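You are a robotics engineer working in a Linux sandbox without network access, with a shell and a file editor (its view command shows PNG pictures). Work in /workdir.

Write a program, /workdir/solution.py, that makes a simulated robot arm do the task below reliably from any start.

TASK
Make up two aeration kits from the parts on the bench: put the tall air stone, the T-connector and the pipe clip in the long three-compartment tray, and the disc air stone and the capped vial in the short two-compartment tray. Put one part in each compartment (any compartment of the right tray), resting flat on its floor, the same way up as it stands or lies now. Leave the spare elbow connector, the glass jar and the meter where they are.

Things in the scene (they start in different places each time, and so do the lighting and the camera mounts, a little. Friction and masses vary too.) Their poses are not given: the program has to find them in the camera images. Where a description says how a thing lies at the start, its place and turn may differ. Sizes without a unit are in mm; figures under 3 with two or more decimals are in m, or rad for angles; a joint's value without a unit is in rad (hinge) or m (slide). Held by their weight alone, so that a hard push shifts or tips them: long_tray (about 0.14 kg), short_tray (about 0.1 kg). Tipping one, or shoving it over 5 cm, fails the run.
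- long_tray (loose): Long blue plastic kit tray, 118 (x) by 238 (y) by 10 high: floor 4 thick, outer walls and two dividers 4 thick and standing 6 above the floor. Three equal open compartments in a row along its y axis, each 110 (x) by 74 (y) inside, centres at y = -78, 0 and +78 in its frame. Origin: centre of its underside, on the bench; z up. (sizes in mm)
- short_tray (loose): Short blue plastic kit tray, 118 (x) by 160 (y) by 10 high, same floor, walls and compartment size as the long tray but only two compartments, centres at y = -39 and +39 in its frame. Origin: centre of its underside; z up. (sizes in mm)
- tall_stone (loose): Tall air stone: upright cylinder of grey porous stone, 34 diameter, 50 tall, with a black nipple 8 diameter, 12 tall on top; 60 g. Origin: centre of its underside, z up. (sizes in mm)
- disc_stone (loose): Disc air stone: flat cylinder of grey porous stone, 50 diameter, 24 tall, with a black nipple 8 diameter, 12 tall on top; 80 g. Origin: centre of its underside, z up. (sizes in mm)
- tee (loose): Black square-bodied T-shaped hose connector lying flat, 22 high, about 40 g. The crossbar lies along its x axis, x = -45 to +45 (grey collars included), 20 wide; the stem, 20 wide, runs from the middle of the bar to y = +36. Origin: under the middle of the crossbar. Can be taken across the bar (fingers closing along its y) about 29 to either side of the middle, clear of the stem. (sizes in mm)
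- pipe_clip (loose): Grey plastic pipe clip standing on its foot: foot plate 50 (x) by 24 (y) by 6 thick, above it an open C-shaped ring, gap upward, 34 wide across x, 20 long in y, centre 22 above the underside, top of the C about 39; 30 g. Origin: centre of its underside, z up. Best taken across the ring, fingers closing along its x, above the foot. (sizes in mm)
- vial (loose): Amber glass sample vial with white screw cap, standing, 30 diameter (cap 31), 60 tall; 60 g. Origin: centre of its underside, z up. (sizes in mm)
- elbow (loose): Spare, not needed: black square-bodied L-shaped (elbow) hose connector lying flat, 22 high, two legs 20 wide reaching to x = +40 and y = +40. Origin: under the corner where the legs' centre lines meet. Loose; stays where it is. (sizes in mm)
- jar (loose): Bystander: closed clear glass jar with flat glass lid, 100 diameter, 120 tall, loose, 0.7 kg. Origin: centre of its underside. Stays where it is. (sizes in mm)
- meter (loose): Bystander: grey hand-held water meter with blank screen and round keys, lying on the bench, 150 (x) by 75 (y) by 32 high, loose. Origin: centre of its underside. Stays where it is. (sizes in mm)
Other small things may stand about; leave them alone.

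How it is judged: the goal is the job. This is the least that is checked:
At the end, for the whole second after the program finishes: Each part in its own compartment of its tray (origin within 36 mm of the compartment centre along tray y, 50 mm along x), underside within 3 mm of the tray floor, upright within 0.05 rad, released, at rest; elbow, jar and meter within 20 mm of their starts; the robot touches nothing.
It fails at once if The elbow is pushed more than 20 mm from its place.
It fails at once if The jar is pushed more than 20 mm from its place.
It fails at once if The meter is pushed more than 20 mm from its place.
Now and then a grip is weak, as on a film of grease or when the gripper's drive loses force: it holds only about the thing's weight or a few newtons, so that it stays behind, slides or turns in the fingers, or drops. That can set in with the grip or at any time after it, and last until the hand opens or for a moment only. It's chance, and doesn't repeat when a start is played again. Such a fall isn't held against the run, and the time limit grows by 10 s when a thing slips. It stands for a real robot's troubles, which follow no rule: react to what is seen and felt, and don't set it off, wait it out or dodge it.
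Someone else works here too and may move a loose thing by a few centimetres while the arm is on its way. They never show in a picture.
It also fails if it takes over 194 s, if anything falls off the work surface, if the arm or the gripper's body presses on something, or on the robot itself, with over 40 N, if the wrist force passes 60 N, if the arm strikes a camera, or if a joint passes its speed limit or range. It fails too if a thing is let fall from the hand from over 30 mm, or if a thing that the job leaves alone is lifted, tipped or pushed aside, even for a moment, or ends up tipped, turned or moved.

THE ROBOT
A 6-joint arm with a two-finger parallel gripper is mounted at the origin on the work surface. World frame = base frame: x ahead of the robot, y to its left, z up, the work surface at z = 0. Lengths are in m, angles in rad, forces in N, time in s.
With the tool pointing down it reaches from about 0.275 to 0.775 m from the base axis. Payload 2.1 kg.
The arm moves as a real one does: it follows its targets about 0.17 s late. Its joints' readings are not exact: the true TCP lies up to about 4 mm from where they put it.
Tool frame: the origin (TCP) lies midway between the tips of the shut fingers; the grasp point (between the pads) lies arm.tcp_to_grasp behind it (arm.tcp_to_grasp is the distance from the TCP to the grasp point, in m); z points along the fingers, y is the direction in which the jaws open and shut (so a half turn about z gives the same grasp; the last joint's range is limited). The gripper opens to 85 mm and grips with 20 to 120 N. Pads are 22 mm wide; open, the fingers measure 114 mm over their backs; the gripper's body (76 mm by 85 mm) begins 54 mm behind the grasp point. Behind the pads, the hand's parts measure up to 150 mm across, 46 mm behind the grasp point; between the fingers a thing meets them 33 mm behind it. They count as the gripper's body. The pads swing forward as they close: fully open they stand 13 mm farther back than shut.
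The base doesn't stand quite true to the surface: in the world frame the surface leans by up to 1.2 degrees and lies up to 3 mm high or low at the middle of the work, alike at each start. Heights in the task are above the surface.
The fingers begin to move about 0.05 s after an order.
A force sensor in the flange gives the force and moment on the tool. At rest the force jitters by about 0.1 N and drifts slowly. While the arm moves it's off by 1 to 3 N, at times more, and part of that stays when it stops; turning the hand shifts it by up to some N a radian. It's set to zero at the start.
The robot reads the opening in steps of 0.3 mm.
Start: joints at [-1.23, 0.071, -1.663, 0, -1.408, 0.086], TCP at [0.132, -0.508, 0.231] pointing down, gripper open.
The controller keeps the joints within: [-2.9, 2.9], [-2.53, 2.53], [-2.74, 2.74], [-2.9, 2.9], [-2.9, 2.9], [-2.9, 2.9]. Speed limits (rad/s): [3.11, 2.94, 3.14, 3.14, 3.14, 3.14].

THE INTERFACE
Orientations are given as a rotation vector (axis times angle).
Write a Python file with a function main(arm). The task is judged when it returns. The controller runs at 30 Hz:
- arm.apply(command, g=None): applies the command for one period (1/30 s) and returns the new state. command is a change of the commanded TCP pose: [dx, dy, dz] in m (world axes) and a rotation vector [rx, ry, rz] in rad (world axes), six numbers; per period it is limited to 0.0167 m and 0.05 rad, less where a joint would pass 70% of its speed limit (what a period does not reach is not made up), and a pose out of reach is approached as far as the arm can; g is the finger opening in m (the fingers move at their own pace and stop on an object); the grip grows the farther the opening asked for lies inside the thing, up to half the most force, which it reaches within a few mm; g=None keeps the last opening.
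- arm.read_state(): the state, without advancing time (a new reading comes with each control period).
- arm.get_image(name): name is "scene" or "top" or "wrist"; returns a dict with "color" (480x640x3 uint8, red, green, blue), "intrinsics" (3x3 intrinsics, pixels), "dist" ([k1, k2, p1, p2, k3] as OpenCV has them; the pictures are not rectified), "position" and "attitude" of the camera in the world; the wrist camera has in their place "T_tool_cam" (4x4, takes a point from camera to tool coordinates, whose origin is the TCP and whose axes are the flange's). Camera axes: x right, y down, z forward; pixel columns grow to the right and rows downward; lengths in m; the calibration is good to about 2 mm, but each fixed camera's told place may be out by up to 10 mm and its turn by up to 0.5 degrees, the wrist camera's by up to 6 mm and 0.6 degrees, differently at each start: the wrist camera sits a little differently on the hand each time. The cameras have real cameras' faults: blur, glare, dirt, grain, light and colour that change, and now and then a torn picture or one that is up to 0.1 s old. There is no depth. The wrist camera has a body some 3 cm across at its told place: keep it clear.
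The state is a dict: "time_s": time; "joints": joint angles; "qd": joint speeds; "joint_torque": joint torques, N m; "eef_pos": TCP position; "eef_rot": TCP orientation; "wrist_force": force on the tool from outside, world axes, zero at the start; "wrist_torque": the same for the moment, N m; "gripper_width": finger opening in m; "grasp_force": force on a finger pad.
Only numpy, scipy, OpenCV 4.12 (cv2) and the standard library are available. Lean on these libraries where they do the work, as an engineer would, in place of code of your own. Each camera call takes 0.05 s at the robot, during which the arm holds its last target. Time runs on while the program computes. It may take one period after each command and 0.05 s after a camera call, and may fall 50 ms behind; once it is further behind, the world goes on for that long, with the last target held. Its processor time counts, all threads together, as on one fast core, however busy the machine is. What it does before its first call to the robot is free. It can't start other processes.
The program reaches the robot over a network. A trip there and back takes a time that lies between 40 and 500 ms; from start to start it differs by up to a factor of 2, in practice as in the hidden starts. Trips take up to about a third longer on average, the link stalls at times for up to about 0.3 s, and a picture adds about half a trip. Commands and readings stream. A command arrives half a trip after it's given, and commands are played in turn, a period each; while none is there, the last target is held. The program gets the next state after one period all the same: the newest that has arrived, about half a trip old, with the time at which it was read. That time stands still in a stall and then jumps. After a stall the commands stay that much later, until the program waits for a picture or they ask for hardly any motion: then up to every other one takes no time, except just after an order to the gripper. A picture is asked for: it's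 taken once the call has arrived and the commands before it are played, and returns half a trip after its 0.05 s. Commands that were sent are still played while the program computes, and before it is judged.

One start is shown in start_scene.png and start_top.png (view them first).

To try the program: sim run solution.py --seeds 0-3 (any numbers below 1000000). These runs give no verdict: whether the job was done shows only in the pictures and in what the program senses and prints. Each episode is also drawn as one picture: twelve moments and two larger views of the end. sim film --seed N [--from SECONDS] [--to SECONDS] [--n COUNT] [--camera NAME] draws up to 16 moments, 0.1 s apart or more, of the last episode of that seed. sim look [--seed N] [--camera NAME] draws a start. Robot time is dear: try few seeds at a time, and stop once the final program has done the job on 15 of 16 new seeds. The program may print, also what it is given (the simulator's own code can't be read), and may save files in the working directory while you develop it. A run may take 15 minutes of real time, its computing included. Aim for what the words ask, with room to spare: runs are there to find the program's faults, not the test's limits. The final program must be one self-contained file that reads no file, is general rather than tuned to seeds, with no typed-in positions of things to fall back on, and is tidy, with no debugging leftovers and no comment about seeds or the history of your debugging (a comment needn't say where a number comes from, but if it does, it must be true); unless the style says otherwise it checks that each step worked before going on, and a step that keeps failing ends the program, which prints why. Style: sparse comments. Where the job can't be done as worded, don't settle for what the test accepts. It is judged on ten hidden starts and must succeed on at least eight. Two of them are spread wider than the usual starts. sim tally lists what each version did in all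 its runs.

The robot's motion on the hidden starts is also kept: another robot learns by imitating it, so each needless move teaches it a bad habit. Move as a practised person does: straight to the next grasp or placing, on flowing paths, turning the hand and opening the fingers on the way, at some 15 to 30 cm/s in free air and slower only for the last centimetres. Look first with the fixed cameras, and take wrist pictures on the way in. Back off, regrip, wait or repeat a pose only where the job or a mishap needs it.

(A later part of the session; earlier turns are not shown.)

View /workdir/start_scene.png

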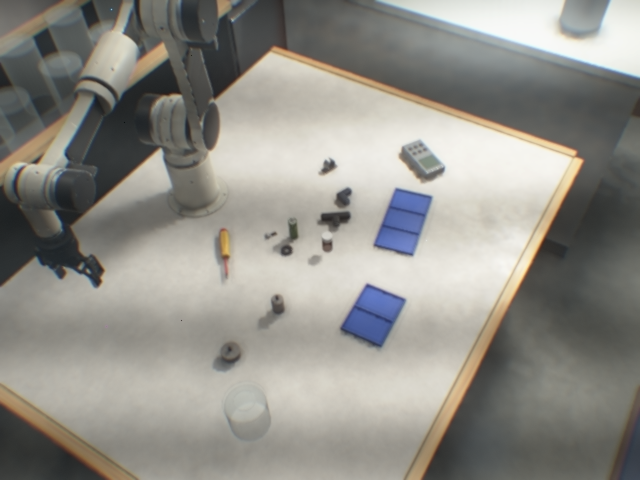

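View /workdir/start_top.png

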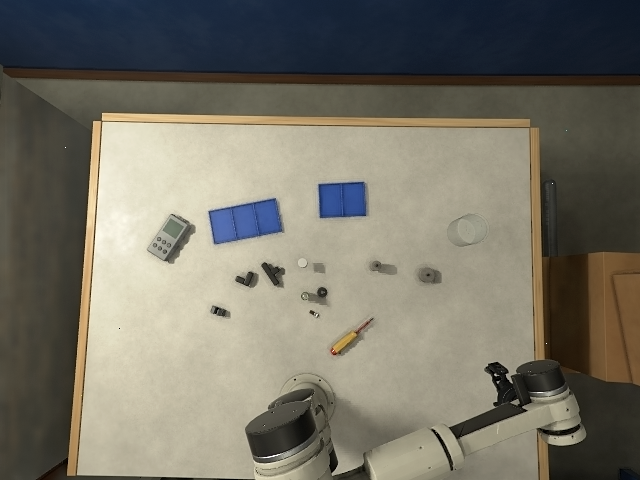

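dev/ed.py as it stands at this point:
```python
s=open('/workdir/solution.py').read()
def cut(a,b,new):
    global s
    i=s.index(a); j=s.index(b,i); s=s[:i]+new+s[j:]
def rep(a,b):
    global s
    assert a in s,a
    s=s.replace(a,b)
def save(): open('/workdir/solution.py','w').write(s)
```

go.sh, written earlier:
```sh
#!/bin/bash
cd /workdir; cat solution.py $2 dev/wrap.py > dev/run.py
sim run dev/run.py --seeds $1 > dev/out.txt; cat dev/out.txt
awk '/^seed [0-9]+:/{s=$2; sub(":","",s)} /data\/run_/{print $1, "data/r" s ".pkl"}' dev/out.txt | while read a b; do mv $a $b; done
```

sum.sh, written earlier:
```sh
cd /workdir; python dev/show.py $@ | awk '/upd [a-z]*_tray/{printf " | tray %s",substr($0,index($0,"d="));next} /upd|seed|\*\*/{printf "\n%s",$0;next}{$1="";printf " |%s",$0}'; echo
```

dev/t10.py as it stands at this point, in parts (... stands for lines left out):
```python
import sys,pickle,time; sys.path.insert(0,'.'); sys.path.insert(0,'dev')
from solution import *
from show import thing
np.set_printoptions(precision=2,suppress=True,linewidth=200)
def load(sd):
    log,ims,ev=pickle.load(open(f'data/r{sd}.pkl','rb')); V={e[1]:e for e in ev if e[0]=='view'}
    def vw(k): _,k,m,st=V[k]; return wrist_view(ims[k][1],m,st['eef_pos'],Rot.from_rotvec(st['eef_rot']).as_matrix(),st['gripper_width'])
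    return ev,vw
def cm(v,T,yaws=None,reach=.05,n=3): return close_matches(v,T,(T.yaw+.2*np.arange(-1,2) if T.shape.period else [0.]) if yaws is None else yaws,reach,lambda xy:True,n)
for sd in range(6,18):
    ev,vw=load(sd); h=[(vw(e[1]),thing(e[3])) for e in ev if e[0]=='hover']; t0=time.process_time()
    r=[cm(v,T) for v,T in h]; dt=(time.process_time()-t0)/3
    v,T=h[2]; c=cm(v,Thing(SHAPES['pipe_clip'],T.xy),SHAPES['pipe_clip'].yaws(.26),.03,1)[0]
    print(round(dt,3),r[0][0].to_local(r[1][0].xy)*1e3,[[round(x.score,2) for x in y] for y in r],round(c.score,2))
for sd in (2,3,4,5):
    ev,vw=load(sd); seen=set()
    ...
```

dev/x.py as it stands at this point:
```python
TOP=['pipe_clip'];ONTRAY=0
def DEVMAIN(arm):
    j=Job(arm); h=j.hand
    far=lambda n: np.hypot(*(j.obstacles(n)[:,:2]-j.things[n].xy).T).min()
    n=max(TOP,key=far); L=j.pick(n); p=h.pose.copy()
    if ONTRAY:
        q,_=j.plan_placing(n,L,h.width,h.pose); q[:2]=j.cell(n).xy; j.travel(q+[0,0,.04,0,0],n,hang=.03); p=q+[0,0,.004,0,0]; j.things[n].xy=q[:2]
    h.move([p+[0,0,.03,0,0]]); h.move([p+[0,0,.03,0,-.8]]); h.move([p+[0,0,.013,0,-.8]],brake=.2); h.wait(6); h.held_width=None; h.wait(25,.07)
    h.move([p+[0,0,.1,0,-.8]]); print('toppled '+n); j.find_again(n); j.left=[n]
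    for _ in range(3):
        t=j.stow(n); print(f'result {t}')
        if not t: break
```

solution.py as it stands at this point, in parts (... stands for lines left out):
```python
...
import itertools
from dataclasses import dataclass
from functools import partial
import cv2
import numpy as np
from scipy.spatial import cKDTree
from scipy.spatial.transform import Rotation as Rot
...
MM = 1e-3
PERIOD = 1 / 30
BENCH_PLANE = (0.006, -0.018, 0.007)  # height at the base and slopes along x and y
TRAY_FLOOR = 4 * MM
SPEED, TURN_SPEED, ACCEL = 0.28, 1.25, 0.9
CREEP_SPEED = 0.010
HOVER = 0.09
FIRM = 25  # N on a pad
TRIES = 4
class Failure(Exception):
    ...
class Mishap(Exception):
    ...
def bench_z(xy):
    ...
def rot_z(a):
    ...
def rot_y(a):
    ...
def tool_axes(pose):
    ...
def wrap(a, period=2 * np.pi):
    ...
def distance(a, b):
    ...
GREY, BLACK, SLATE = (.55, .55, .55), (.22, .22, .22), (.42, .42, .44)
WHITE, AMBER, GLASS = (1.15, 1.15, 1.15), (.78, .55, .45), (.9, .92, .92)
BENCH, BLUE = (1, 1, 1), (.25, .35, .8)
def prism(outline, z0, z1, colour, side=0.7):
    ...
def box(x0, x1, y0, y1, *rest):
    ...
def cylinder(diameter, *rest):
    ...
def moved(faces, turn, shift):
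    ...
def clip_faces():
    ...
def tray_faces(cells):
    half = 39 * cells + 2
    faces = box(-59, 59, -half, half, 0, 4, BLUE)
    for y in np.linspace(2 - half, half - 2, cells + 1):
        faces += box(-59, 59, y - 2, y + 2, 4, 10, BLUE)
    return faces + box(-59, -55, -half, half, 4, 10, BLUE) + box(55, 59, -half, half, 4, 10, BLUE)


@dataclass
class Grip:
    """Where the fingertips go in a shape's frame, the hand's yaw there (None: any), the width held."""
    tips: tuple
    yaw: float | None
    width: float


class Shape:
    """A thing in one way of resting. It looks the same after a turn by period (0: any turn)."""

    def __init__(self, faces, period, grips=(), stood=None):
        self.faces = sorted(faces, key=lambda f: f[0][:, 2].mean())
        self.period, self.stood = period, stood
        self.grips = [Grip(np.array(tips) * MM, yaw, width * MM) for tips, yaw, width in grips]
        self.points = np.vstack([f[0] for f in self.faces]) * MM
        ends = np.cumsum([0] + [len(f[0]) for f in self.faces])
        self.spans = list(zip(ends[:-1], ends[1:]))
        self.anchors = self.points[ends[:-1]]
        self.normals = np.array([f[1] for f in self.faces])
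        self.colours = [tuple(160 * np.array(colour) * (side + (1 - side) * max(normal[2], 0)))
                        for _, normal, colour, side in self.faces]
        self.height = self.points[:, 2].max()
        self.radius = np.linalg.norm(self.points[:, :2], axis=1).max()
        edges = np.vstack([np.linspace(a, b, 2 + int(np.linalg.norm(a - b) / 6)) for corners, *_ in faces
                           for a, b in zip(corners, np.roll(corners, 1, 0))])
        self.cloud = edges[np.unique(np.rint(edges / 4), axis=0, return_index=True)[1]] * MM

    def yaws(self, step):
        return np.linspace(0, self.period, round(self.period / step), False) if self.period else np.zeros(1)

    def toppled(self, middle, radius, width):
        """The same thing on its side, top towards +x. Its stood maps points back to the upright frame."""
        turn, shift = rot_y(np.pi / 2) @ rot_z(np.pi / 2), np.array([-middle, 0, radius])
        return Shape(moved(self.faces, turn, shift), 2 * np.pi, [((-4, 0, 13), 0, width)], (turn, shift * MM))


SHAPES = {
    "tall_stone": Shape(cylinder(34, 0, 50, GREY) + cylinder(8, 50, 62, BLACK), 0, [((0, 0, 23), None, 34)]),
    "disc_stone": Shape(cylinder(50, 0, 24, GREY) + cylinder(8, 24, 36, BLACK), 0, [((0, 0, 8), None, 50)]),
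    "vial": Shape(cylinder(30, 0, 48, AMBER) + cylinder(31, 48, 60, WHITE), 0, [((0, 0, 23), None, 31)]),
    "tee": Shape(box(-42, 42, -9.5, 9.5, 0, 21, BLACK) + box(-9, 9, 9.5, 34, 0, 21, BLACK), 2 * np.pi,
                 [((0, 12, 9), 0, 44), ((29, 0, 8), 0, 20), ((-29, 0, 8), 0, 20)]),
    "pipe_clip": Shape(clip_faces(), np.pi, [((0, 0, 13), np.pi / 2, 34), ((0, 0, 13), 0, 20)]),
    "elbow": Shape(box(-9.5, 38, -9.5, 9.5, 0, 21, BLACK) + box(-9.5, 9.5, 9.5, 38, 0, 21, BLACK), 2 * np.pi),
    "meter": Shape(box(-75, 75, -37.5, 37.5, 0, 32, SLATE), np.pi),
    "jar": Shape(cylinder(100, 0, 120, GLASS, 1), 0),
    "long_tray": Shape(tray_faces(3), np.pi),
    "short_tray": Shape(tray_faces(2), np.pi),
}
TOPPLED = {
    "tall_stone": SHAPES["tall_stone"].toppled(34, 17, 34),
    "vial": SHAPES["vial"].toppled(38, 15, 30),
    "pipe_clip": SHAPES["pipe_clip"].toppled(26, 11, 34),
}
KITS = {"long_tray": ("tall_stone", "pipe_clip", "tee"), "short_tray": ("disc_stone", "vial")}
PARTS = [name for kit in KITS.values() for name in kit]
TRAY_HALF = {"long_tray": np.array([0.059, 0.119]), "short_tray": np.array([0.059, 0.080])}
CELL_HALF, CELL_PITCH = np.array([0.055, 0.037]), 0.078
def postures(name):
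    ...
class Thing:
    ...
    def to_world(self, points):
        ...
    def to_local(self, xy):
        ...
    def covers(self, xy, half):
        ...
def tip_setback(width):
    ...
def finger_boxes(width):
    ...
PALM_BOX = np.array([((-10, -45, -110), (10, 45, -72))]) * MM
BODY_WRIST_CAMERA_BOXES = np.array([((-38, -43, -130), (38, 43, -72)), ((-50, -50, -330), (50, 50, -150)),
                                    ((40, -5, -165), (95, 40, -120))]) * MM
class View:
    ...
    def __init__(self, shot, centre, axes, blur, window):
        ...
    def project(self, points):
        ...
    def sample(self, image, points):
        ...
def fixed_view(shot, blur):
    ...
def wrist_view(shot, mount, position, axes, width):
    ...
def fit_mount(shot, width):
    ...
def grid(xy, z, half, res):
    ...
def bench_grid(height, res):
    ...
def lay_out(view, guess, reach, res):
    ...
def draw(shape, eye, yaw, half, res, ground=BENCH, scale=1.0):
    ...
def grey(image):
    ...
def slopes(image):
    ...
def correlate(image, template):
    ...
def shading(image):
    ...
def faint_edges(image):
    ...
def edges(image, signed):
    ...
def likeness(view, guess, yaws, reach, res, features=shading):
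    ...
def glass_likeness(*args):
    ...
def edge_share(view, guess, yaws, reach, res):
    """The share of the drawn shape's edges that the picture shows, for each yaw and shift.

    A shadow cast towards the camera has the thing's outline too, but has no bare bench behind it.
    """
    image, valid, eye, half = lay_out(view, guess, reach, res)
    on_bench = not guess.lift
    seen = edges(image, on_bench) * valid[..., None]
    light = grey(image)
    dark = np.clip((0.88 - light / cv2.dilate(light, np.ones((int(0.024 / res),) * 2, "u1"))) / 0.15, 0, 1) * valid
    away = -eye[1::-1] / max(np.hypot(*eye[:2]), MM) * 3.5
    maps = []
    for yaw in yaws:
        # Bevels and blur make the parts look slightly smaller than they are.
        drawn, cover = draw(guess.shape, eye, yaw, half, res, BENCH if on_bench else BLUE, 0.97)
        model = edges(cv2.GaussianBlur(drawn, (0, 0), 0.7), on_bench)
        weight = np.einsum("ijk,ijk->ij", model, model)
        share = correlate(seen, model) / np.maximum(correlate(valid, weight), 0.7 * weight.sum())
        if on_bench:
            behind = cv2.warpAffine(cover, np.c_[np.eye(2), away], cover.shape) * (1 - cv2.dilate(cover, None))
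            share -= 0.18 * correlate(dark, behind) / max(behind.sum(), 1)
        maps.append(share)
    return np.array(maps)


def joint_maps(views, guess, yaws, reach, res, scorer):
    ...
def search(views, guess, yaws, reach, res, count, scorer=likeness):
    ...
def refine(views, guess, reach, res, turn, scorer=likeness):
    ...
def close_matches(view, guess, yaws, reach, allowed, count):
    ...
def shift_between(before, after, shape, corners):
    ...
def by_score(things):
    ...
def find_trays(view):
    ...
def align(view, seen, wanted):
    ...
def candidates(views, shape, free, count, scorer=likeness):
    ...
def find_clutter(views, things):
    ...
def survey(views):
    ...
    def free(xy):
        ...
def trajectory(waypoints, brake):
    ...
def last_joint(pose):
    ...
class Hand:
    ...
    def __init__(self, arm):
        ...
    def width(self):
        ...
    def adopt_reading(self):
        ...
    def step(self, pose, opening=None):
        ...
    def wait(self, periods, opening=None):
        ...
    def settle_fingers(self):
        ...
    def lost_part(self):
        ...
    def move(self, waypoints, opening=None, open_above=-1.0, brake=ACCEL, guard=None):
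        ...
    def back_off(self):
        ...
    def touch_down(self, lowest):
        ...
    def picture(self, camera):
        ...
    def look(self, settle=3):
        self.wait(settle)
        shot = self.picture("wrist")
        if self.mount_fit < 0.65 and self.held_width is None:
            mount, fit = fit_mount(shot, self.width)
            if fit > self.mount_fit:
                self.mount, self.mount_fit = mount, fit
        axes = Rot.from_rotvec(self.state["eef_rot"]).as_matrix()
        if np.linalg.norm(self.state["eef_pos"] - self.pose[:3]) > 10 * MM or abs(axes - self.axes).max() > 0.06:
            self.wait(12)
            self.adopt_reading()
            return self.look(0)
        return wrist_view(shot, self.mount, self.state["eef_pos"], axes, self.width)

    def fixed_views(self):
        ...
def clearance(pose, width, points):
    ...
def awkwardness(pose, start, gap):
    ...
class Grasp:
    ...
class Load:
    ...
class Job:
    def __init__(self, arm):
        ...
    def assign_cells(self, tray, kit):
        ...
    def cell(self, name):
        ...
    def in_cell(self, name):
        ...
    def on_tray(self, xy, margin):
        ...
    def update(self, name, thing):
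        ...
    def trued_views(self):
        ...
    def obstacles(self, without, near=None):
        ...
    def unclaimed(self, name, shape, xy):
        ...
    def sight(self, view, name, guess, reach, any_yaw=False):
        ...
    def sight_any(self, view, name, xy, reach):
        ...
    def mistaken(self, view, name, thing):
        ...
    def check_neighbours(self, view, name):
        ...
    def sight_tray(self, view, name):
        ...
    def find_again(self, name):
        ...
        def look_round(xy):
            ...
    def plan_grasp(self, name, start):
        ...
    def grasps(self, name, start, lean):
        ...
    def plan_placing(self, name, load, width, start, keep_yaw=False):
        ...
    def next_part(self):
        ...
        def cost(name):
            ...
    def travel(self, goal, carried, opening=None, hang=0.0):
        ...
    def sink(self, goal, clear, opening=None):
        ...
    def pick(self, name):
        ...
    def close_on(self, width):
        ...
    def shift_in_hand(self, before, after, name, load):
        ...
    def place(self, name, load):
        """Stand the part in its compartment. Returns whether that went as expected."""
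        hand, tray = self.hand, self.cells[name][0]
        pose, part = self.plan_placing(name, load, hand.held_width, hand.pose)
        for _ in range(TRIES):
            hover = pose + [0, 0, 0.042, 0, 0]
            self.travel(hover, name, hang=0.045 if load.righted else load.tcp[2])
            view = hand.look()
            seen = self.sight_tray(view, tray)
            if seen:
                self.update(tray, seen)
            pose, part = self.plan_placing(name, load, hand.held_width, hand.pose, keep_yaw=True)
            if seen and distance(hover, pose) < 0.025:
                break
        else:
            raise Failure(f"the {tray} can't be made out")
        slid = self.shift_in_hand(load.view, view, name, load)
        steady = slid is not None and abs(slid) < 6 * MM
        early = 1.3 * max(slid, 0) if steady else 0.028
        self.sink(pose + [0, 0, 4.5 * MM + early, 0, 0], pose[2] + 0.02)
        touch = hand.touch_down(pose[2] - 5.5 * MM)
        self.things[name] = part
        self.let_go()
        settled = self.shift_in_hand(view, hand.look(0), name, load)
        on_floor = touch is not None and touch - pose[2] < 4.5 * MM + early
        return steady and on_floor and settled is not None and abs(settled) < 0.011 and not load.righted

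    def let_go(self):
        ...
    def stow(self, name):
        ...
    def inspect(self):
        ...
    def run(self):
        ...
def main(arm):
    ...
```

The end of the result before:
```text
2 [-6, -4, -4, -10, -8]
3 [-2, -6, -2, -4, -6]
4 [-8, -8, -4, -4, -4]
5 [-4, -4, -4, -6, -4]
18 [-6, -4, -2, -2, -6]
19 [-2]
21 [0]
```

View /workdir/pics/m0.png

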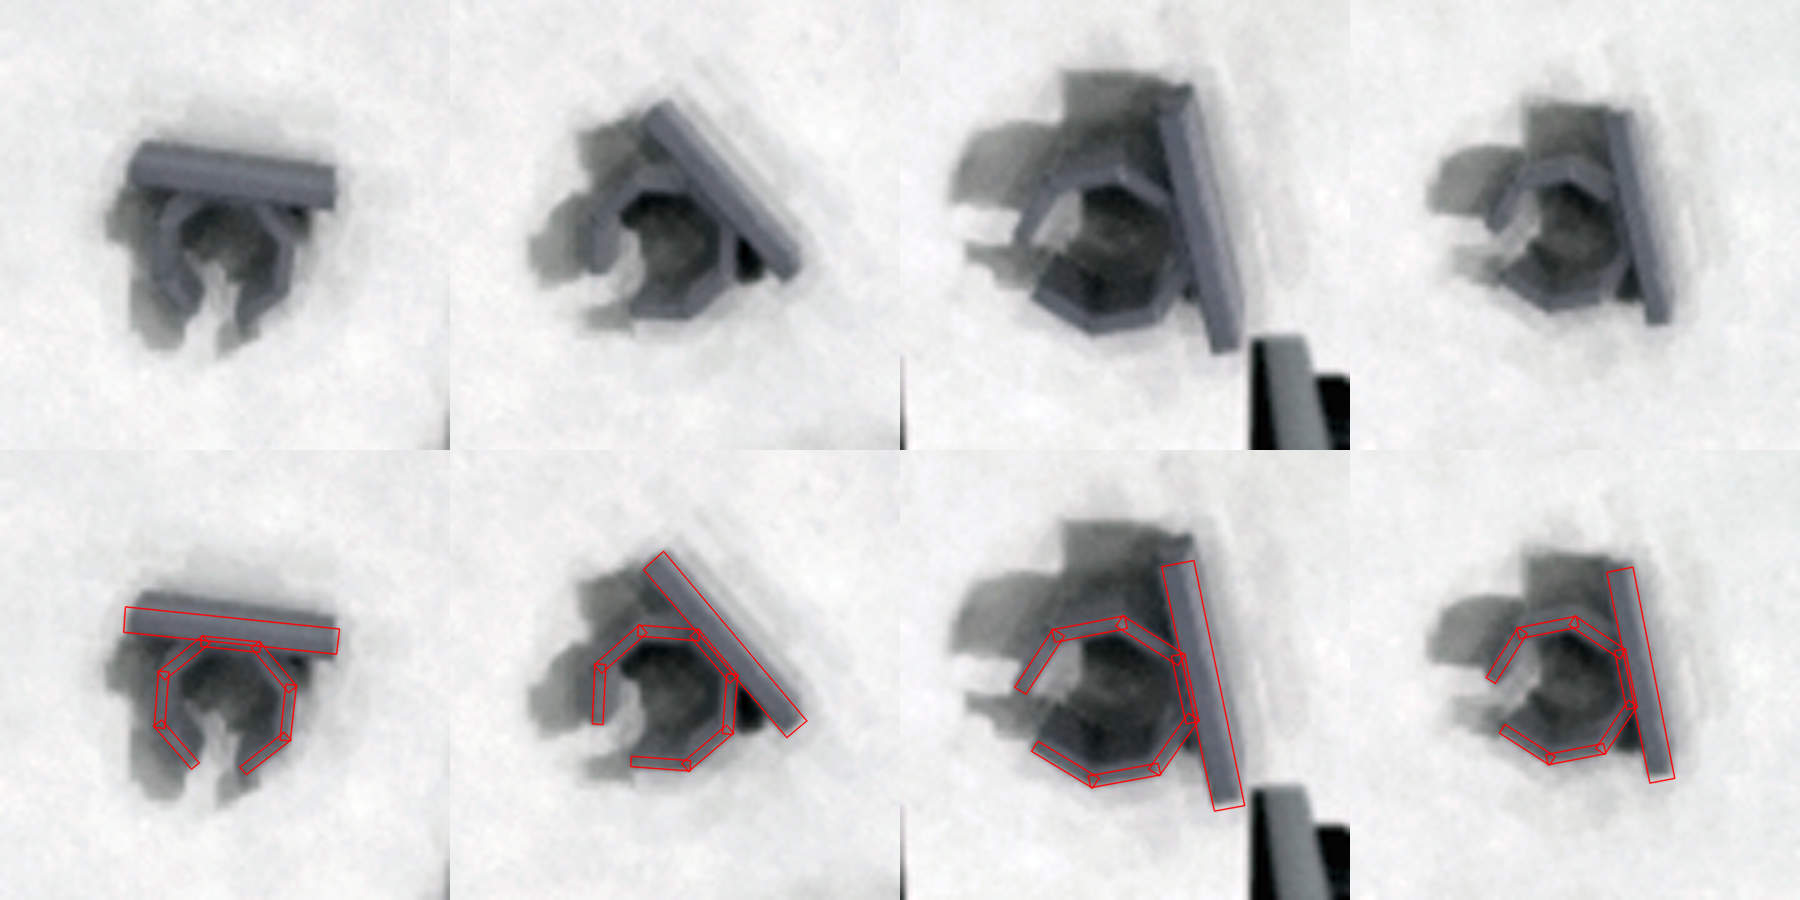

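```bash
cd /workdir; python - <<'E'
import sys; sys.path.insert(0,'dev')
from ed import *
cut("    def toppled","SHAPES = {",'''    def toppled(self, middle, radius, width, shadow=()):
        """The same thing on its side, top towards +x. Its stood maps points back to the upright frame."""
        turn, shift = rot_y(np.pi / 2) @ rot_z(np.pi / 2), np.array([-middle, 0, radius])
        faces = moved(self.faces, turn, shift) + list(shadow)
        return Shape(faces, 2 * np.pi, [((-4, 0, 13), 0, width)], (turn, shift * MM))


''')
rep('''.toppled(26, 11, 34),''','''.toppled(26, 11, 34, moved(cylinder(30, 0, 1, BLACK), np.eye(3), (-4, 0, 0))),''')
rep('''        self.wait(settle)
        shot = self.picture("wrist")
''','''        """A wrist view. It is taken a little before the reading that comes with it."""
        self.wait(settle)
        earlier = self.state["eef_pos"]
        shot = self.picture("wrist")
''')
rep('''wrist_view(shot, self.mount, self.state["eef_pos"], axes, self.width)''','''wrist_view(shot, self.mount, 0.8 * self.state["eef_pos"] + 0.2 * earlier, axes, self.width)''')
rep('''        early = 1.3 * max(slid, 0) if steady else 0.028
''','''        doubt = 7 * MM * load.righted
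        early = doubt + 1.3 * max(slid, 0) if steady else 0.028
''')
rep("hand.touch_down(pose[2] - 5.5 * MM)","hand.touch_down(pose[2] - 5.5 * MM - doubt)")
save()
src=open('dev/t10.py').read(); sys.path.insert(0,'.'); exec(src[:src.index('for sd in range(6')])
ev,vw=load(20); seen=set()
for e in ev:
    if e[0]=='ref' and e[6]['shape']=='/pipe_clip' and e[2] not in seen and len(seen)<5:
        seen.add(e[2]); v=vw(e[2]); b=thing(e[6]); print([round(cm(v,Thing(sh,b.xy),sh.yaws(.3),.03)[0].score,2) for sh in postures('pipe_clip')])
for sd in (2,3,4,5,18):
    ev,vw=load(sd); e=[e for e in ev if e[0]=='ref' and e[6]['shape']=='pipe_clip'][0]; v=vw(e[2]); b=thing(e[6]); print('upright',[round(cm(v,Thing(sh,b.xy),sh.yaws(.3),.03)[0].score,2) for sh in postures('pipe_clip')])
E
```

```text
[0.24, 0.41]
[0.45, 0.44]
[0.35, 0.44]
[0.44, 0.45]
[0.35, 0.44]
upright [0.45, 0.25]
upright [0.63, 0.26]
upright [0.74, 0.3]
upright [0.55, 0.32]
upright [0.65, 0.27]
```

```bash
cd /workdir; python - <<'E'
import sys; sys.path.insert(0,'dev')
from ed import *
rep("def __init__(self, faces, period, grips=(), stood=None):","def __init__(self, faces, period, grips=(), stood=None, bonus=0.0):")
rep("self.period, self.stood = period, stood","self.period, self.stood, self.bonus = period, stood, bonus")
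rep('''        """The same thing on its side, top towards +x. Its stood maps points back to the upright frame."""''','''        """The same thing on its side, top towards +x. Its stood maps points back to the upright frame.

        One that lies in its own shadow shows fewer edges, so its score gets a bonus.
        """''')
rep("(turn, shift * MM))","(turn, shift * MM), 0.1 * bool(shadow))")
rep("maps.append(share)","maps.append(share + guess.shape.bonus)")
save()
E
cat > dev/drop.py <<'E'
def DEVMAIN(arm):
    j=Job(arm); h=j.hand; tr=j.travel; done=set()
    def travel(goal,carried,opening=None,hang=0.):
        if carried in DROP and carried not in done:
            done.add(carried); p=h.pose; T=j.cell(carried); q=goal.copy(); tr(goal,carried,opening,hang)
            q[:2]=T.to_world(np.array(DROP[carried]))[:2]; h.move([q]); q[2]-=.018
            h.move([q],brake=.2); h.wait(6); w=h.held_width; h.held_width=None; h.wait(12,.075); h.move([q+[0,0,.06,0,0]]); h.held_width=w; h.wait(1,0.); h.move([q+[0,0,.13,0,0]],brake=.1)
        tr(goal,carried,opening,hang)
    j.travel=travel; j.run(); print('done')
E
(echo "TOP=['pipe_clip'];ONTRAY=0"; cat dev/topple.py) > dev/x.py; dev/go.sh 20 dev/x.py | grep -v data;(echo "TOP=['vial'];ONTRAY=1"; cat dev/topple.py) > dev/x.py; dev/go.sh 22 dev/x.py| grep -v data; (echo "DROP={'disc_stone':(-.045,0,0),'tee':(-.03,0,0),'tall_stone':(-.05,.0,0),'pipe_clip':(0,.035,0)}"; cat dev/drop.py) > dev/x.py; dev/go.sh 23 dev/x.py| grep -v data; bash dev/sum.sh 20 22 23 | cut -c1-200
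```

```text
seed 20: ran (31.78 s, 2.68 s of it while the program computed)
  peaks (forces smoothed over 0.04 s; joint_speed as a share of its limit): {'wrist_N': 14.19, 'joint_speed': 0.52}; upsets: ['tall_stone was moved 26 mm at 4.4 s']
  printed:
    9.9 toppled pipe_clip
    30.3 result None
seed 20 drawn, picture: /workdir/pics/film_92_20.png
1 run
seed 22: ran (22.45 s, 2.25 s of it while the program computed)
  peaks (forces smoothed over 0.04 s; joint_speed as a share of its limit): {'wrist_N': 11.78, 'joint_speed': 0.66}
  printed:
    10.2 toppled vial
    20.9 result None
seed 22 drawn, picture: /workdir/pics/film_93_22.png
1 run
seed 23: ran (63.9 s, 2.83 s of it while the program computed)
  peaks (forces smoothed over 0.04 s; joint_speed as a share of its limit): {'wrist_N': 21.63, 'joint_speed': 0.41}; upsets: ['tall_stone was moved 27 mm at 7.3 s']
  printed:
    18.0 pipe_clip: it slipped out of the fingers
    31.4 tee: it slipped out of the fingers
    46.1 disc_stone: it slipped out of the fingers
    62.4 done
seed 23 drawn, picture: /workdir/pics/film_94_23.png
1 run

seed 20
5.3 upd pipe_clip [371.7 252.6] d=[0.4 4.7] s=0.58 | closed w=32.6 f=59 q6=2.55 gap=9
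9.9 ** toppled pipe_clip
19.3 ** found pipe_clip {'shape': '/pipe_clip', 'xy': array([0.4, 0.3]), 'yaw': 1.2641084596090746, 'score': 0.5575382709503174, 'lift': 0.0} in_cell=False
22.2 upd pipe_clip [379.5 279.9] d=[-2.2 -3.2] s=0.84 | closed w=31.9 f=59 q6=-0.32 gap=15 | tray d=[-0.4 -1.2] s=0.54 | sh 0/0.58 | touch 5.0 f=60 | sh 2/0.59 | ok=False
30.3 ** found pipe_clip {'shape': 'pipe_clip', 'xy': array([0.6, 0.2]), 'yaw': 0.05861595481634141, 'score': 0.5738823413848877, 'lift': 0.004} in_cell=True
30.3 ** result None
seed 22
4.1 upd vial [ 366.8 -307.9] d=[ 5.9 -2.5] s=0.71 | closed w=29.6 f=58 q6=0.71 gap=82
10.2 ** toppled vial
11.6 ** found vial {'shape': '/vial', 'xy': array([ 0.6, -0.2]), 'yaw': 1.9351958020513105, 'score': 0.7721858024597168, 'lift': 0.004} in_cell=False
12.9 upd vial [ 606.9 -236.7] d=[ 0.2 -3. ] s=0.80 | closed w=28.0 f=59 q6=2.13 gap=1 | tray d=[-4.3 -0.3] s=0.84 | sh -1/0.49 | touch 2.2 f=60 | sh 1/0.52 | ok=False
20.9 ** found vial {'shape': 'vial', 'xy': array([ 0.6, -0.2]), 'yaw': 0.0, 'score': 0.9345012903213501, 'lift': 0.004} in_cell=True
20.9 ** result None
seed 23
3.8 upd vial [ 426.5 -402.1] d=[0.1 0.3] s=0.70 | closed w=29.3 f=58 q6=0.64 gap=45 | tray d=[-4.7 -1.7] s=0.45 | sh 0/0.59 | touch 1.3 f=61 | sh 1/0.82 | ok=True
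10.9 upd pipe_clip [519.5  98.1] d=[ 5.  -1.7] s=0.54 | closed w=32.6 f=60 q6=0.90 gap=13
18.0 ** found pipe_clip {'shape': 'pipe_clip', 'xy': array([ 0.7, -0.2]), 'yaw': 1.295039325554112, 'score': 0.5731874704360962, 'lift': 0.004} in_cell=False
18.0 ** pipe_clip: it slipped out of the fingers
19.2 upd pipe_clip [ 689.7 -158.2] d=[-0.4  1.2] s=0.52 | closed w=33.6 f=59 q6=0.08 gap=7 | tray d=[0.8 2.6] s=0.66 | sh -1/0.82 | touch 0.9 f=60 | sh -3/0.50 | ok=True
25.2 upd tee [ 539.6 -199.3] d=[-0.7 -0.4] s=0.68 | closed w=42.4 f=60 q6=-0.94 gap=52
31.4 ** found tee {'shape': 'tee', 'xy': array([ 0.6, -0.3]), 'yaw': -0.14, 'score': 0.644951343536377, 'lift': 0.004} in_cell=False
31.4 ** tee: it slipped out of the fingers
32.6 upd tee [ 641.6 -262.8] d=[-2.9  0.6] s=0.70 | closed w=42.8 f=61 q6=-0.18 gap=7 | tray d=[ 1.  -1.7] s=0.65 | sh 0/0.87 | touch 1.0 f=61 | sh -1/0.72 | ok=True
39.0 upd disc_stone [ 406.1 -120.5] d=[-1.9 -0.2] s=0.50 | closed w=47.7 f=59 q6=-0.01 gap=22
46.1 ** found disc_stone {'shape': 'disc_stone', 'xy': array([0.6, 0.1]), 'yaw': 0.0, 'score': 0.8517898321151733, 'lift': 0.004} in_cell=False
46.1 ** disc_stone: it slipped out of the fingers
47.3 upd disc_stone [618.3 122.5] d=[0.6 2.1] s=0.76 | closed w=49.0 f=60 q6=1.59 gap=3 | tray d=[3.3 1.7] s=0.57 | sh -1/0.71 | touch 1.4 f=62 | sh 0/0.56 | ok=True
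53.8 upd tall_stone [470.6 240.2] d=[23.  13.4] s=0.78 | closed w=32.2 f=58 q6=2.01 gap=1000
61.3 ** found tall_stone {'shape': 'tall_stone', 'xy': array([ 0.7, -0.1]), 'yaw': 0.0, 'score': 0.6415420174598694, 'lift': 0.004} in_cell=True
62.4 ** done
```

View /workdir/pics/film_94_23.png

```bash
cd /workdir; sed -n '/^class Hand/,$p' solution.py
```

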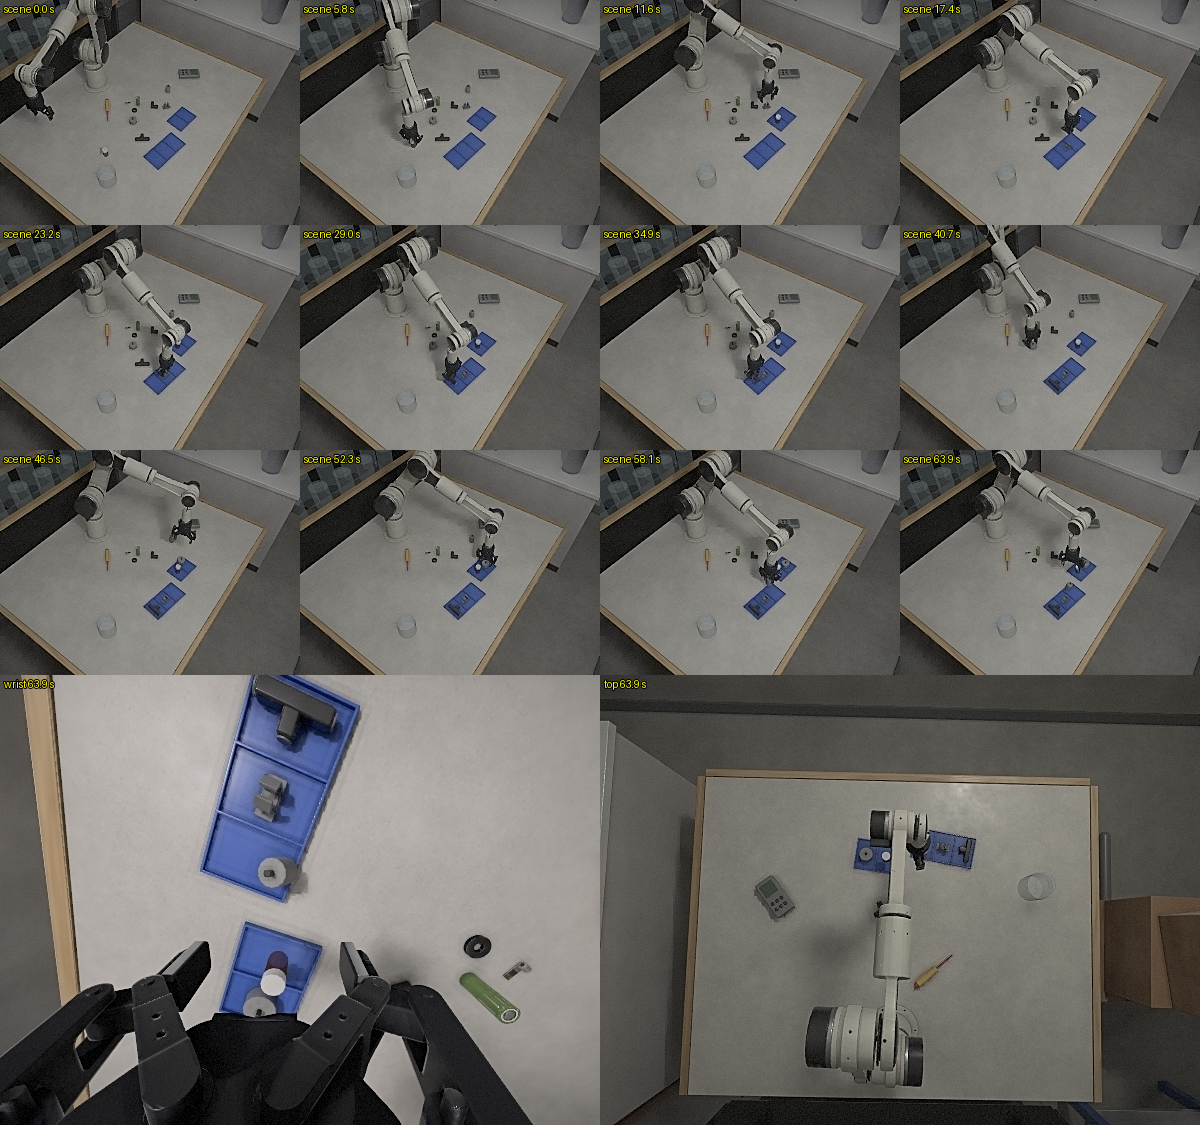

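```text
class Hand:
    """The arm, commanded by absolute hand poses."""

    def __init__(self, arm):
        self.arm, self.state = arm, arm.read_state()
        self.pose = np.zeros(5)
        self.pose[3] = self.state["joints"][0] - self.state["joints"][5]
        self.adopt_reading()
        self.mount, self.mount_fit = None, -1
        self.held_width = None

    @property
    def width(self):
        return self.state["gripper_width"]

    def adopt_reading(self):
        self.axes = Rot.from_rotvec(self.state["eef_rot"]).as_matrix()
        yaw = self.pose[3] + wrap(np.arctan2(self.axes[1, 0], self.axes[0, 0]) - self.pose[3])
        self.pose = np.r_[self.state["eef_pos"], yaw, -np.arcsin(self.axes[2, 0])]

    def step(self, pose, opening=None):
        axes = tool_axes(pose)
        turn = Rot.from_matrix(axes @ self.axes.T).as_rotvec()
        self.state = self.arm.apply(np.r_[pose[:3] - self.pose[:3], turn], opening)
        self.pose, self.axes = np.array(pose), axes

    def wait(self, periods, opening=None):
        for _ in range(periods):
            self.step(self.pose, opening)

    def settle_fingers(self):
        readings = {}
        for _ in range(45):
            readings[self.state["time_s"]] = self.width
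            if len(readings) > 3 and np.ptp(list(readings.values())[-4:]) < 0.4 * MM:
                return
            if self.state["grasp_force"] >= FIRM:
                return
            self.wait(1)

    def lost_part(self):
        return self.held_width is not None and self.width < self.held_width - 7 * MM

    def move(self, waypoints, opening=None, open_above=-1.0, brake=ACCEL, guard=None):
        """Follow the waypoints, setting the opening once high enough. Stops on a drop or a bump."""
        force = self.state["wrist_force"]
        for pose in trajectory([self.pose, *waypoints], brake):
            before = self.pose
            self.step(pose, opening if pose[2] > open_above else None)
            if self.lost_part():
                for share in np.linspace(1, 0, 6):
                    self.step(self.pose + share * (pose - before))
                raise Mishap("it slipped out of the fingers")
            if guard and self.state["wrist_force"][2] - force[2] > guard:
                self.back_off()
                raise Mishap("the hand met something on the way down")

    def back_off(self):
        z = self.state["eef_pos"][2]
        while self.pose[2] < z:
            self.step(np.r_[self.pose[:2], min(z, self.pose[2] + 15 * MM), self.pose[3:]])

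    def touch_down(self, lowest):
        """Creep down until the held part meets something, and return the height there, or None.

        Holds still while the readings stall. A weak grip passes on little force.
        """
        forces = [self.state["wrist_force"][2]]
        for _ in range(int((self.pose[2] - lowest) / (CREEP_SPEED * PERIOD))):
            stamp = self.state["time_s"]
            self.step(self.pose - [0, 0, CREEP_SPEED * PERIOD, 0, 0])
            for _ in range(30):
                if self.state["time_s"] > stamp:
                    break
                self.wait(1)
            forces.append(self.state["wrist_force"][2])
            if self.lost_part():
                raise Mishap("it slipped out of the fingers")
            if self.state["grasp_force"] < FIRM:
                met = len(forces) > 14 and np.mean(forces[-3:]) - np.median(forces[-16:-5]) > 1.3
            else:
                met = forces[-1] - np.median(forces[-12:]) > 3.5
            if met:
                height = self.state["eef_pos"][2]
                self.back_off()
                return height
        return None

    def picture(self, camera):
        shot = self.arm.get_image(camera)
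        self.state = self.arm.read_state()
        return shot

    def look(self, settle=3):
        """A wrist view. It is taken a little before the reading that comes with it."""
        self.wait(settle)
        earlier = self.state["eef_pos"]
        shot = self.picture("wrist")
        if self.mount_fit < 0.65 and self.held_width is None:
            mount, fit = fit_mount(shot, self.width)
            if fit > self.mount_fit:
                self.mount, self.mount_fit = mount, fit
        axes = Rot.from_rotvec(self.state["eef_rot"]).as_matrix()
        if np.linalg.norm(self.state["eef_pos"] - self.pose[:3]) > 10 * MM or abs(axes - self.axes).max() > 0.06:
            self.wait(12)
            self.adopt_reading()
            return self.look(0)
        return wrist_view(shot, self.mount, 0.8 * self.state["eef_pos"] + 0.2 * earlier, axes, self.width)

    def fixed_views(self):
        return [fixed_view(self.picture("top"), 1.4 * MM), fixed_view(self.picture("scene"), 3.2 * MM)]


def clearance(pose, width, points):
    """The least distance from the hand to the points."""
    local = (points - pose[:3]) @ tool_axes(pose)
    boxes = np.vstack([finger_boxes(width), BODY_WRIST_CAMERA_BOXES])[:, :, None]
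    outside = np.maximum(boxes[:, 0] - local, local - boxes[:, 1])
    gaps = np.linalg.norm(np.maximum(outside, 0), axis=2) + np.minimum(outside.max(2), 0)
    return gaps.min(initial=1.0)


def awkwardness(pose, start, gap):
    """The cost of a hand pose: turning, nearness to things and to the arm's limits."""
    wrist = np.hypot(*(pose[:3] - 0.28 * tool_axes(pose)[:, 2])[:2])
    joint = abs(last_joint(pose))
    return (abs(pose[3] - start[3]) + 0.25 * joint + 100 * max(0, joint - 2.6 + abs(pose[4]))
            + (max(0, 0.016 - gap) / 0.006) ** 2 + 100 * abs(pose[4]) * max(0, abs(wrist - 0.53) - 0.2))


# ---------------------------------------------------------------- the job

@dataclass
class Grasp:
    grip: Grip
    pose: np.ndarray
    opening: float
    gap: float
    cost: float


@dataclass
class Load:
    """A held part: the TCP and the hand's turn in the frame of the upright part."""
    tcp: np.ndarray
    yaw: float
    tilt: float
    view: View
    righted: bool = False


class Job:
    def __init__(self, arm):
        self.hand = Hand(arm)
        self.hand.look(0)
        for _ in range(TRIES):
            views = self.hand.fixed_views()
            self.things = survey(views)
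            if self.things:
                break
        else:
            raise Failure("the fixed cameras don't show both trays and all parts")
        self.clutter = find_clutter(views, self.things)
        self.cameras = [(v.centre, v.axes) for v in views]
        self.surveyed, self.offsets = set(self.things), []
        self.left, self.cells = list(PARTS), {}
        for tray, kit in KITS.items():
            self.assign_cells(tray, kit)

    # ------------------------------------------------ what is where

    def assign_cells(self, tray, kit):
        """Fill the tray in the kit's order or its reverse, which keeps the tall stone away from the tee."""
        ys = CELL_PITCH * (np.arange(len(kit)) - (len(kit) - 1) / 2)
        parts = self.things[tray].to_local(np.array([self.things[n].xy for n in kit]))
        ys = min(ys, ys[::-1], key=lambda y: np.hypot(parts[:, 0], parts[:, 1] - y).sum())
        self.cells.update({name: (tray, y) for name, y in zip(kit, ys)})

    def cell(self, name):
        tray, y = self.cells[name]
        tray = self.things[tray]
        return Thing(SHAPES[name], tray.to_world(np.array([0, y, 0]))[:2], tray.yaw, lift=TRAY_FLOOR)

    def in_cell(self, name):
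        thing = self.things[name]
        return thing.shape is SHAPES[name] and self.cell(name).covers(
            thing.to_world(thing.shape.points)[:, :2], CELL_HALF + 2 * MM).all()

    def on_tray(self, xy, margin):
        return any(self.things[n].covers(xy, half + margin) for n, half in TRAY_HALF.items())

    def update(self, name, thing):
        """Take a wrist sighting, and correct by it what only the fixed cameras have seen."""
        offset = thing.xy - self.things[name].xy
        if name in self.surveyed and np.hypot(*offset) < (0.012 if self.offsets else 0.022):
            self.offsets.append(offset)
            for other in self.surveyed:
                self.things[other].xy = self.things[other].xy + offset
            self.clutter[:, :2] += offset
        self.surveyed.discard(name)
        self.things[name] = thing

    def trued_views(self):
        views = self.hand.fixed_views()
        for view, (centre, axes) in zip(views, self.cameras):
            view.centre, view.axes = centre + [*sum(self.offsets, np.zeros(2)), 0], axes
        return views

    def obstacles(self, without, near=None):
        points = np.vstack([self.clutter] + [t.to_world(t.shape.cloud) for n, t in self.things.items() if n != without])
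        return points if near is None else points[np.hypot(*(points[:, :2] - near[0]).T) < near[1]]

    def unclaimed(self, name, shape, xy):
        """Whether a part could be at xy. Lying clutter can look like a toppled part."""
        others = (t for n, t in self.things.items() if n != name and n not in KITS)
        return (all(distance(xy, t.xy) > 0.5 * t.shape.radius + 0.018 for t in others)
                and not (shape.stood and (np.hypot(*(self.clutter[:, :2] - xy).T) < 12 * MM).sum() > 10))

    def sight(self, view, name, guess, reach, any_yaw=False):
        """A part's pose in a wrist view, on the bench or in a tray, or None."""
        shape, margin = guess.shape, guess.shape.radius / 2
        yaws = shape.yaws(0.3) if any_yaw or not shape.period else guess.yaw + 0.2 * np.arange(-1, 2)
        found = close_matches(view, Thing(shape, guess.xy), yaws, reach,
                              lambda xy: self.unclaimed(name, shape, xy) and not self.on_tray(xy, -margin), 3)
        if self.on_tray(guess.xy, reach if any_yaw else margin):
            found += close_matches(view, Thing(shape, guess.xy, lift=TRAY_FLOOR), yaws, reach,
                                   lambda xy: self.unclaimed(name, shape, xy) and self.on_tray(xy, margin), 3)
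        found = by_score(t for t in found if t.score > (0.45 if shape.stood else 0.38))
        if found and self.offsets and not any_yaw:
            found = [t for t in found if t.score > 0.88 * found[0].score and distance(t.xy, guess.xy) < 7 * MM] + found
        return found[0] if found else None

    def sight_any(self, view, name, xy, reach):
        """A part near xy, upright or on its side, or None."""
        found = [self.sight(view, name, Thing(shape, xy), reach, any_yaw=True) for shape in postures(name)]
        return next(iter(by_score(filter(None, found))), None)

    def mistaken(self, view, name, thing):
        """Whether a doubtful sighting is rather of another thing. If so, the two trade places."""
        if thing.score > 0.56 or thing.lift:
            return False
        for other in [n for n in self.left + ["elbow"] if n != name]:
            shape = SHAPES[other]
            rival = close_matches(view, Thing(shape, thing.xy), shape.yaws(0.4), 0.024, lambda xy: True, 1)[0]
            if rival.score > thing.score + 0.05:
                self.things[name] = Thing(SHAPES[name], self.things[other].xy)
                self.things[other] = rival
                self.surveyed -= {name, other}
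                return True
        return False

    def check_neighbours(self, view, name):
        """Note if a part next to the one to be taken has been moved."""
        for other in self.left:
            before = self.things[other]
            if other != name and distance(before.xy, self.things[name].xy) < 0.125:
                seen = self.sight(view, other, before, 0.04)
                if seen and seen.score > 0.5:
                    self.things[other] = seen
                    self.surveyed.discard(other)

    def sight_tray(self, view, name):
        tray = self.things[name]
        rough = search([view], tray, tray.yaw + 0.12 * np.arange(-2, 3), 0.055, 4 * MM, 1)[0]
        found = refine([view], rough, 6 * MM, 2 * MM, 0.03)
        return found if found.score > 0.3 else None

    def find_again(self, name):
        """Look for a part that isn't where it should be: from above, then with the fixed cameras."""
        hand, last = self.hand, self.things[name].xy

        def look_round(xy):
            yaw = hand.pose[3] + last_joint([*xy, 0, hand.pose[3]])
            yaw = np.clip(hand.pose[3], yaw - 2.4, yaw + 2.4)
            spot = xy - 0.03 * rot_z(yaw)[:2, 0]
            spot *= np.clip(np.hypot(*spot), 0.3, 0.72) / np.hypot(*spot)
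            self.travel(np.r_[spot, bench_z(xy) + 0.15, yaw, 0], None, 0.085)
            view = hand.look(5)
            thing = self.sight_any(view, name, xy, 0.035)
            if not thing or thing.score < 0.56:
                thing = self.sight_any(view, name, xy, 0.12)
            return None if not thing or self.mistaken(view, name, thing) else thing

        found = look_round(last)
        if not found:
            side = -1.0 if last[1] > 0 else 1.0
            self.travel(np.r_[0.2, 0.4 * side, 0.22, side, 0], None)
            hand.wait(6)
            views = self.trued_views()
            likely = by_score(t for shape in postures(name)
                              for t in candidates(views, shape, partial(self.unclaimed, name, shape), 4))
            found = next(filter(None, (look_round(t.xy) for t in likely[:3])), None)
        if not found:
            raise Failure(f"the {name} can't be found in a pose from which it can be taken")
        self.surveyed.discard(name)
        self.things[name] = found
        self.clutter = self.clutter[np.hypot(*(self.clutter[:, :2] - found.xy).T) > found.shape.radius + 0.01]

    # ------------------------------------------------ planning

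    def plan_grasp(self, name, start):
        """The handiest grasp. The hand leans for a toppled part, and to keep away from a close neighbour."""
        thing = self.things[name]
        best = min(self.grasps(name, start, 0.0), key=lambda g: g.cost)
        if best.gap < 8 * MM and not thing.shape.stood:
            best = min([best, *self.grasps(name, start, 0.3), *self.grasps(name, start, -0.3)], key=lambda g: g.cost)
        return best

    def grasps(self, name, start, lean):
        thing = self.things[name]
        shape = thing.shape
        points = self.obstacles(name, (thing.xy, 0.3 if shape.stood else 0.17 if lean else 0.13))
        for rank, grip in enumerate(shape.grips):
            if grip.yaw is None:
                yaws = start[3] + np.arange(-8, 9) * np.pi / 12
            else:
                yaws = start[3] + wrap(thing.yaw + grip.yaw - start[3], np.pi) + np.pi * np.arange(-1, 2)
            for yaw, spare in itertools.product(yaws, (26 * MM, 16 * MM)):
                tilt = np.pi / 4 * np.cos(yaw - thing.yaw) if shape.stood else lean
                pose = np.r_[thing.to_world(grip.tips + [0, 0, 8 * MM * abs(lean)]), yaw, tilt]
                pose[:3] += tool_axes(pose)[:, 2] * tip_setback(grip.width)
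                gap = min(clearance(pose, grip.width + spare, points), clearance(pose, grip.width, points))
                cost = awkwardness(pose, start, gap) + 3 * bool(rank) + 2 * bool(lean) + (spare < 20 * MM)
                yield Grasp(grip, pose, grip.width + spare, gap, cost)

    def plan_placing(self, name, load, width, start, keep_yaw=False):
        """The hand pose that stands the part in the middle of its compartment, and the part's pose there."""
        goal = self.cell(name)
        points = self.obstacles(name, (goal.xy, 0.3 if load.tilt else 0.14))
        step = np.pi if name == "tee" else np.pi / 2 if name == "pipe_clip" else np.pi / 12
        nearest = start[3] + wrap(goal.yaw + load.yaw - start[3], step)
        middle = np.r_[(goal.shape.points.min(0) + goal.shape.points.max(0))[:2] / 2, 0]
        inward = np.clip(np.hypot(*goal.xy) - 0.745, 0, max(0, CELL_HALF[0] - goal.shape.radius - 8 * MM))
        goal.xy = goal.xy - inward * rot_z(goal.yaw)[:2, 0] * np.sign(rot_z(goal.yaw)[:2, 0] @ goal.xy)
        options = []
        for yaw in [nearest] if keep_yaw else nearest + np.arange(-np.pi, np.pi + 0.01, step):
            part = Thing(goal.shape, goal.xy - (rot_z(yaw - load.yaw) @ middle)[:2], yaw - load.yaw, lift=goal.lift)
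            pose = np.r_[part.to_world(load.tcp), yaw, load.tilt]
            options.append((awkwardness(pose, start, clearance(pose, width + 12 * MM, points)), pose, part))
        return min(options, key=lambda o: o[0])[1:]

    def next_part(self):
        """The nearest part, a stray on a tray first. Those hemmed in wait, as does the tee for a trued survey."""
        def cost(name):
            grasp = self.plan_grasp(name, self.hand.pose)
            return (distance(self.hand.pose, grasp.pose) + 0.05 * grasp.cost + (grasp.gap < 0)
                    + 0.3 * (name == "tee" and not self.offsets) - 0.5 * self.on_tray(self.things[name].xy, 0))
        return min(self.left, key=cost)

    # ------------------------------------------------ acting

    def travel(self, goal, carried, opening=None, hang=0.0):
        """Rise, cross over whatever stands on the way, and sink to the goal."""
        start = self.hand.pose
        line = np.linspace(start, goal, 30)
        nearest = line[np.hypot(line[:, 0], line[:, 1]).argmin()].copy()
        via = []
        if np.hypot(*nearest[:2]) < min(0.32, np.hypot(*start[:2]) - 0.01, np.hypot(*goal[:2]) - 0.01):
            nearest[:2] *= 0.35 / np.hypot(*nearest[:2])
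            via, line = [nearest], np.vstack([np.linspace(start, nearest, 15), np.linspace(nearest, goal, 15)])
        points = self.obstacles(carried)
        aside = cKDTree(line[:, :2]).query(points[:, :2])[0]
        body = SHAPES[carried].radius if carried else 0.04
        tops = np.r_[points[aside < body + 0.055, 2] + hang, points[aside < 0.11, 2] - 0.035]
        level = bench_z(line[len(line) // 2]) + (0.06 + hang if carried else HOVER + 0.015)
        level = max(level, tops.max(initial=0) + 0.03, goal[2] + 0.015)
        if distance(start, goal) < 0.03 and start[2] > goal[2] - 0.03:
            waypoints = [goal]
        else:
            rise = [np.r_[start[:2], level, start[3:]]] if start[2] < level else []
            waypoints = rise + [np.r_[p[:2], max(level, p[2]), p[3:]] for p in via + [goal]] + [goal]
        self.hand.move(waypoints, opening, open_above=min(start[2] + 0.045, goal[2] - 0.005))

    def sink(self, goal, clear, opening=None):
        """Line up over the goal while still above the height clear, then go straight down."""
        start = self.hand.pose
        offset = distance(start, goal) + 0.04 * abs(start[3] - goal[3])
        knee = start[2] - 0.3 * (start[2] - clear) if offset > 4 * MM else (start[2] + clear) / 2
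        waypoints = [np.r_[goal[:2], z, goal[3:]] for z in (knee, clear) if goal[2] < z <= start[2]]
        self.hand.move(waypoints + [goal], opening, brake=0.35, guard=10)

    def pick(self, name):
        hand = self.hand
        grasp = self.plan_grasp(name, hand.pose)
        for _ in range(TRIES):
            before = self.things[name]
            if not 0.26 < np.hypot(*grasp.pose[:2]) < 0.78:
                raise Failure(f"the {name} is out of reach")
            hover = np.r_[grasp.pose[:2], bench_z(before.xy) + HOVER, grasp.pose[3:]]
            self.travel(hover, None, grasp.opening)
            view = hand.look()
            thing = self.sight(view, name, before, 0.05)
            if not thing or thing.score < 0.45:
                view = hand.look(0)
                thing = self.sight_any(view, name, before.xy, 0.07)
            if not thing or self.mistaken(view, name, thing):
                thing = None
                self.find_again(name)
            else:
                self.update(name, thing)
                self.check_neighbours(view, name)
            grasp = self.plan_grasp(name, hand.pose)
            if thing and distance(hover, grasp.pose) < 0.04 and abs(grasp.pose - hover)[3:].max() < 0.6:
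                break
        else:
            raise Mishap("it can't be made out for sure")
        if grasp.gap < 0:
            raise Mishap("there is no room for the fingers")
        self.sink(grasp.pose, bench_z(thing.xy) + thing.shape.height + 5 * MM, grasp.opening)
        hand.wait(2)
        view = self.close_on(grasp.grip.width)
        tcp = np.r_[thing.to_local(grasp.pose[:2]), grasp.pose[2] - bench_z(thing.xy) - thing.lift]
        yaw, tilt = grasp.pose[3] - thing.yaw, grasp.pose[4]
        if thing.shape.stood:
            turn, shift = thing.shape.stood
            return Load((tcp - shift) @ turn, yaw - np.pi / 2, -tilt, view, righted=True)
        return Load(tcp, yaw, tilt, view)

    def close_on(self, width):
        """Grip, anew if the grip feels weak. Returns a view of the part in the fingers."""
        hand = self.hand
        for _ in range(TRIES):
            hand.wait(6, max(0.0, width - 16 * MM))
            view = hand.look(0)
            if hand.state["grasp_force"] < FIRM:
                hand.settle_fingers()
                view = hand.look(0)
            if abs(hand.width - width) > 6 * MM:
                raise Mishap(f"the fingers closed to {hand.width / MM:.0f} mm, not {width / MM:.0f} mm")
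            if hand.state["grasp_force"] >= FIRM:
                hand.held_width = hand.width
                return view
            self.let_go()
        raise Mishap("the grip stays weak")

    def shift_in_hand(self, before, after, name, load):
        """How far the part has slid down in the hand between two views, or None if it looks quite different."""
        points = (SHAPES[name].points - load.tcp) @ rot_z(self.hand.pose[3] - load.yaw).T + self.hand.state["eef_pos"]
        corners = after.project(points)
        shift, score = shift_between(before, after, SHAPES[name], corners)
        return shift * MM / (after.project(points - [0, 0, MM]) - corners)[:, 1].mean() if score > 0.4 else None

    def place(self, name, load):
        """Stand the part in its compartment. Returns whether that went as expected."""
        hand, tray = self.hand, self.cells[name][0]
        pose, part = self.plan_placing(name, load, hand.held_width, hand.pose)
        for _ in range(TRIES):
            hover = pose + [0, 0, 0.042, 0, 0]
            self.travel(hover, name, hang=0.045 if load.righted else load.tcp[2])
            view = hand.look()
            seen = self.sight_tray(view, tray)
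            if seen:
                self.update(tray, seen)
            pose, part = self.plan_placing(name, load, hand.held_width, hand.pose, keep_yaw=True)
            if seen and distance(hover, pose) < 0.025:
                break
        else:
            raise Failure(f"the {tray} can't be made out")
        slid = self.shift_in_hand(load.view, view, name, load)
        steady = slid is not None and abs(slid) < 6 * MM
        doubt = 7 * MM * load.righted
        early = doubt + 1.3 * max(slid, 0) if steady else 0.028
        self.sink(pose + [0, 0, 4.5 * MM + early, 0, 0], pose[2] + 0.02)
        touch = hand.touch_down(pose[2] - 5.5 * MM - doubt)
        self.things[name] = part
        self.let_go()
        settled = self.shift_in_hand(view, hand.look(0), name, load)
        on_floor = touch is not None and touch - pose[2] < 4.5 * MM + early
        return steady and on_floor and settled is not None and abs(settled) < 0.011 and not load.righted

    def let_go(self):
        hand = self.hand
        opening = min(0.085, hand.width + 13 * MM)
        hand.held_width = None
        hand.wait(5, opening)

    def stow(self, name):
        """One attempt at a part. Returns what went wrong, or None."""
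        trouble = "it isn't standing in its compartment"
        try:
            if self.place(name, self.pick(name)):
                return None
        except Mishap as mishap:
            trouble = str(mishap)
            if self.hand.held_width is not None:
                self.things[name].xy = self.hand.state["eef_pos"][:2].copy()
            self.let_go()
        self.find_again(name)
        return None if self.in_cell(name) else trouble

    def inspect(self):
        """Draw the hand back and return the parts that aren't in their compartments."""
        hand = self.hand
        hand.move([np.r_[hand.pose[:2], max(hand.pose[2], 0.14), hand.pose[3:]]])
        views = [hand.look(5), *self.trued_views()]
        for name in PARTS:
            if not any(refine([view], self.things[name], 0.016, res, 0, edge_share).score > 0.32
                       for view, res in zip(views, (1.5 * MM, 2.5 * MM, 2.5 * MM))):
                self.find_again(name)
        return [name for name in PARTS if not self.in_cell(name)]

    def run(self):
        attempts = dict.fromkeys(PARTS, 0)
        while self.left:
            name = self.next_part()
            attempts[name] += 1
            trouble = self.stow(name)
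            if trouble:
                print(f"{name}: {trouble}")
            else:
                self.left.remove(name)
            self.left = self.left or self.inspect()
            if name in self.left and attempts[name] >= TRIES:
                raise Failure(f"the {name} can't be stowed: {trouble or 'it does not stay in its compartment'}")


def main(arm):
    try:
        Job(arm).run()
        print("Both kits are made up.")
    except Failure as failure:
        print(f"Stopped: {failure}.")
```

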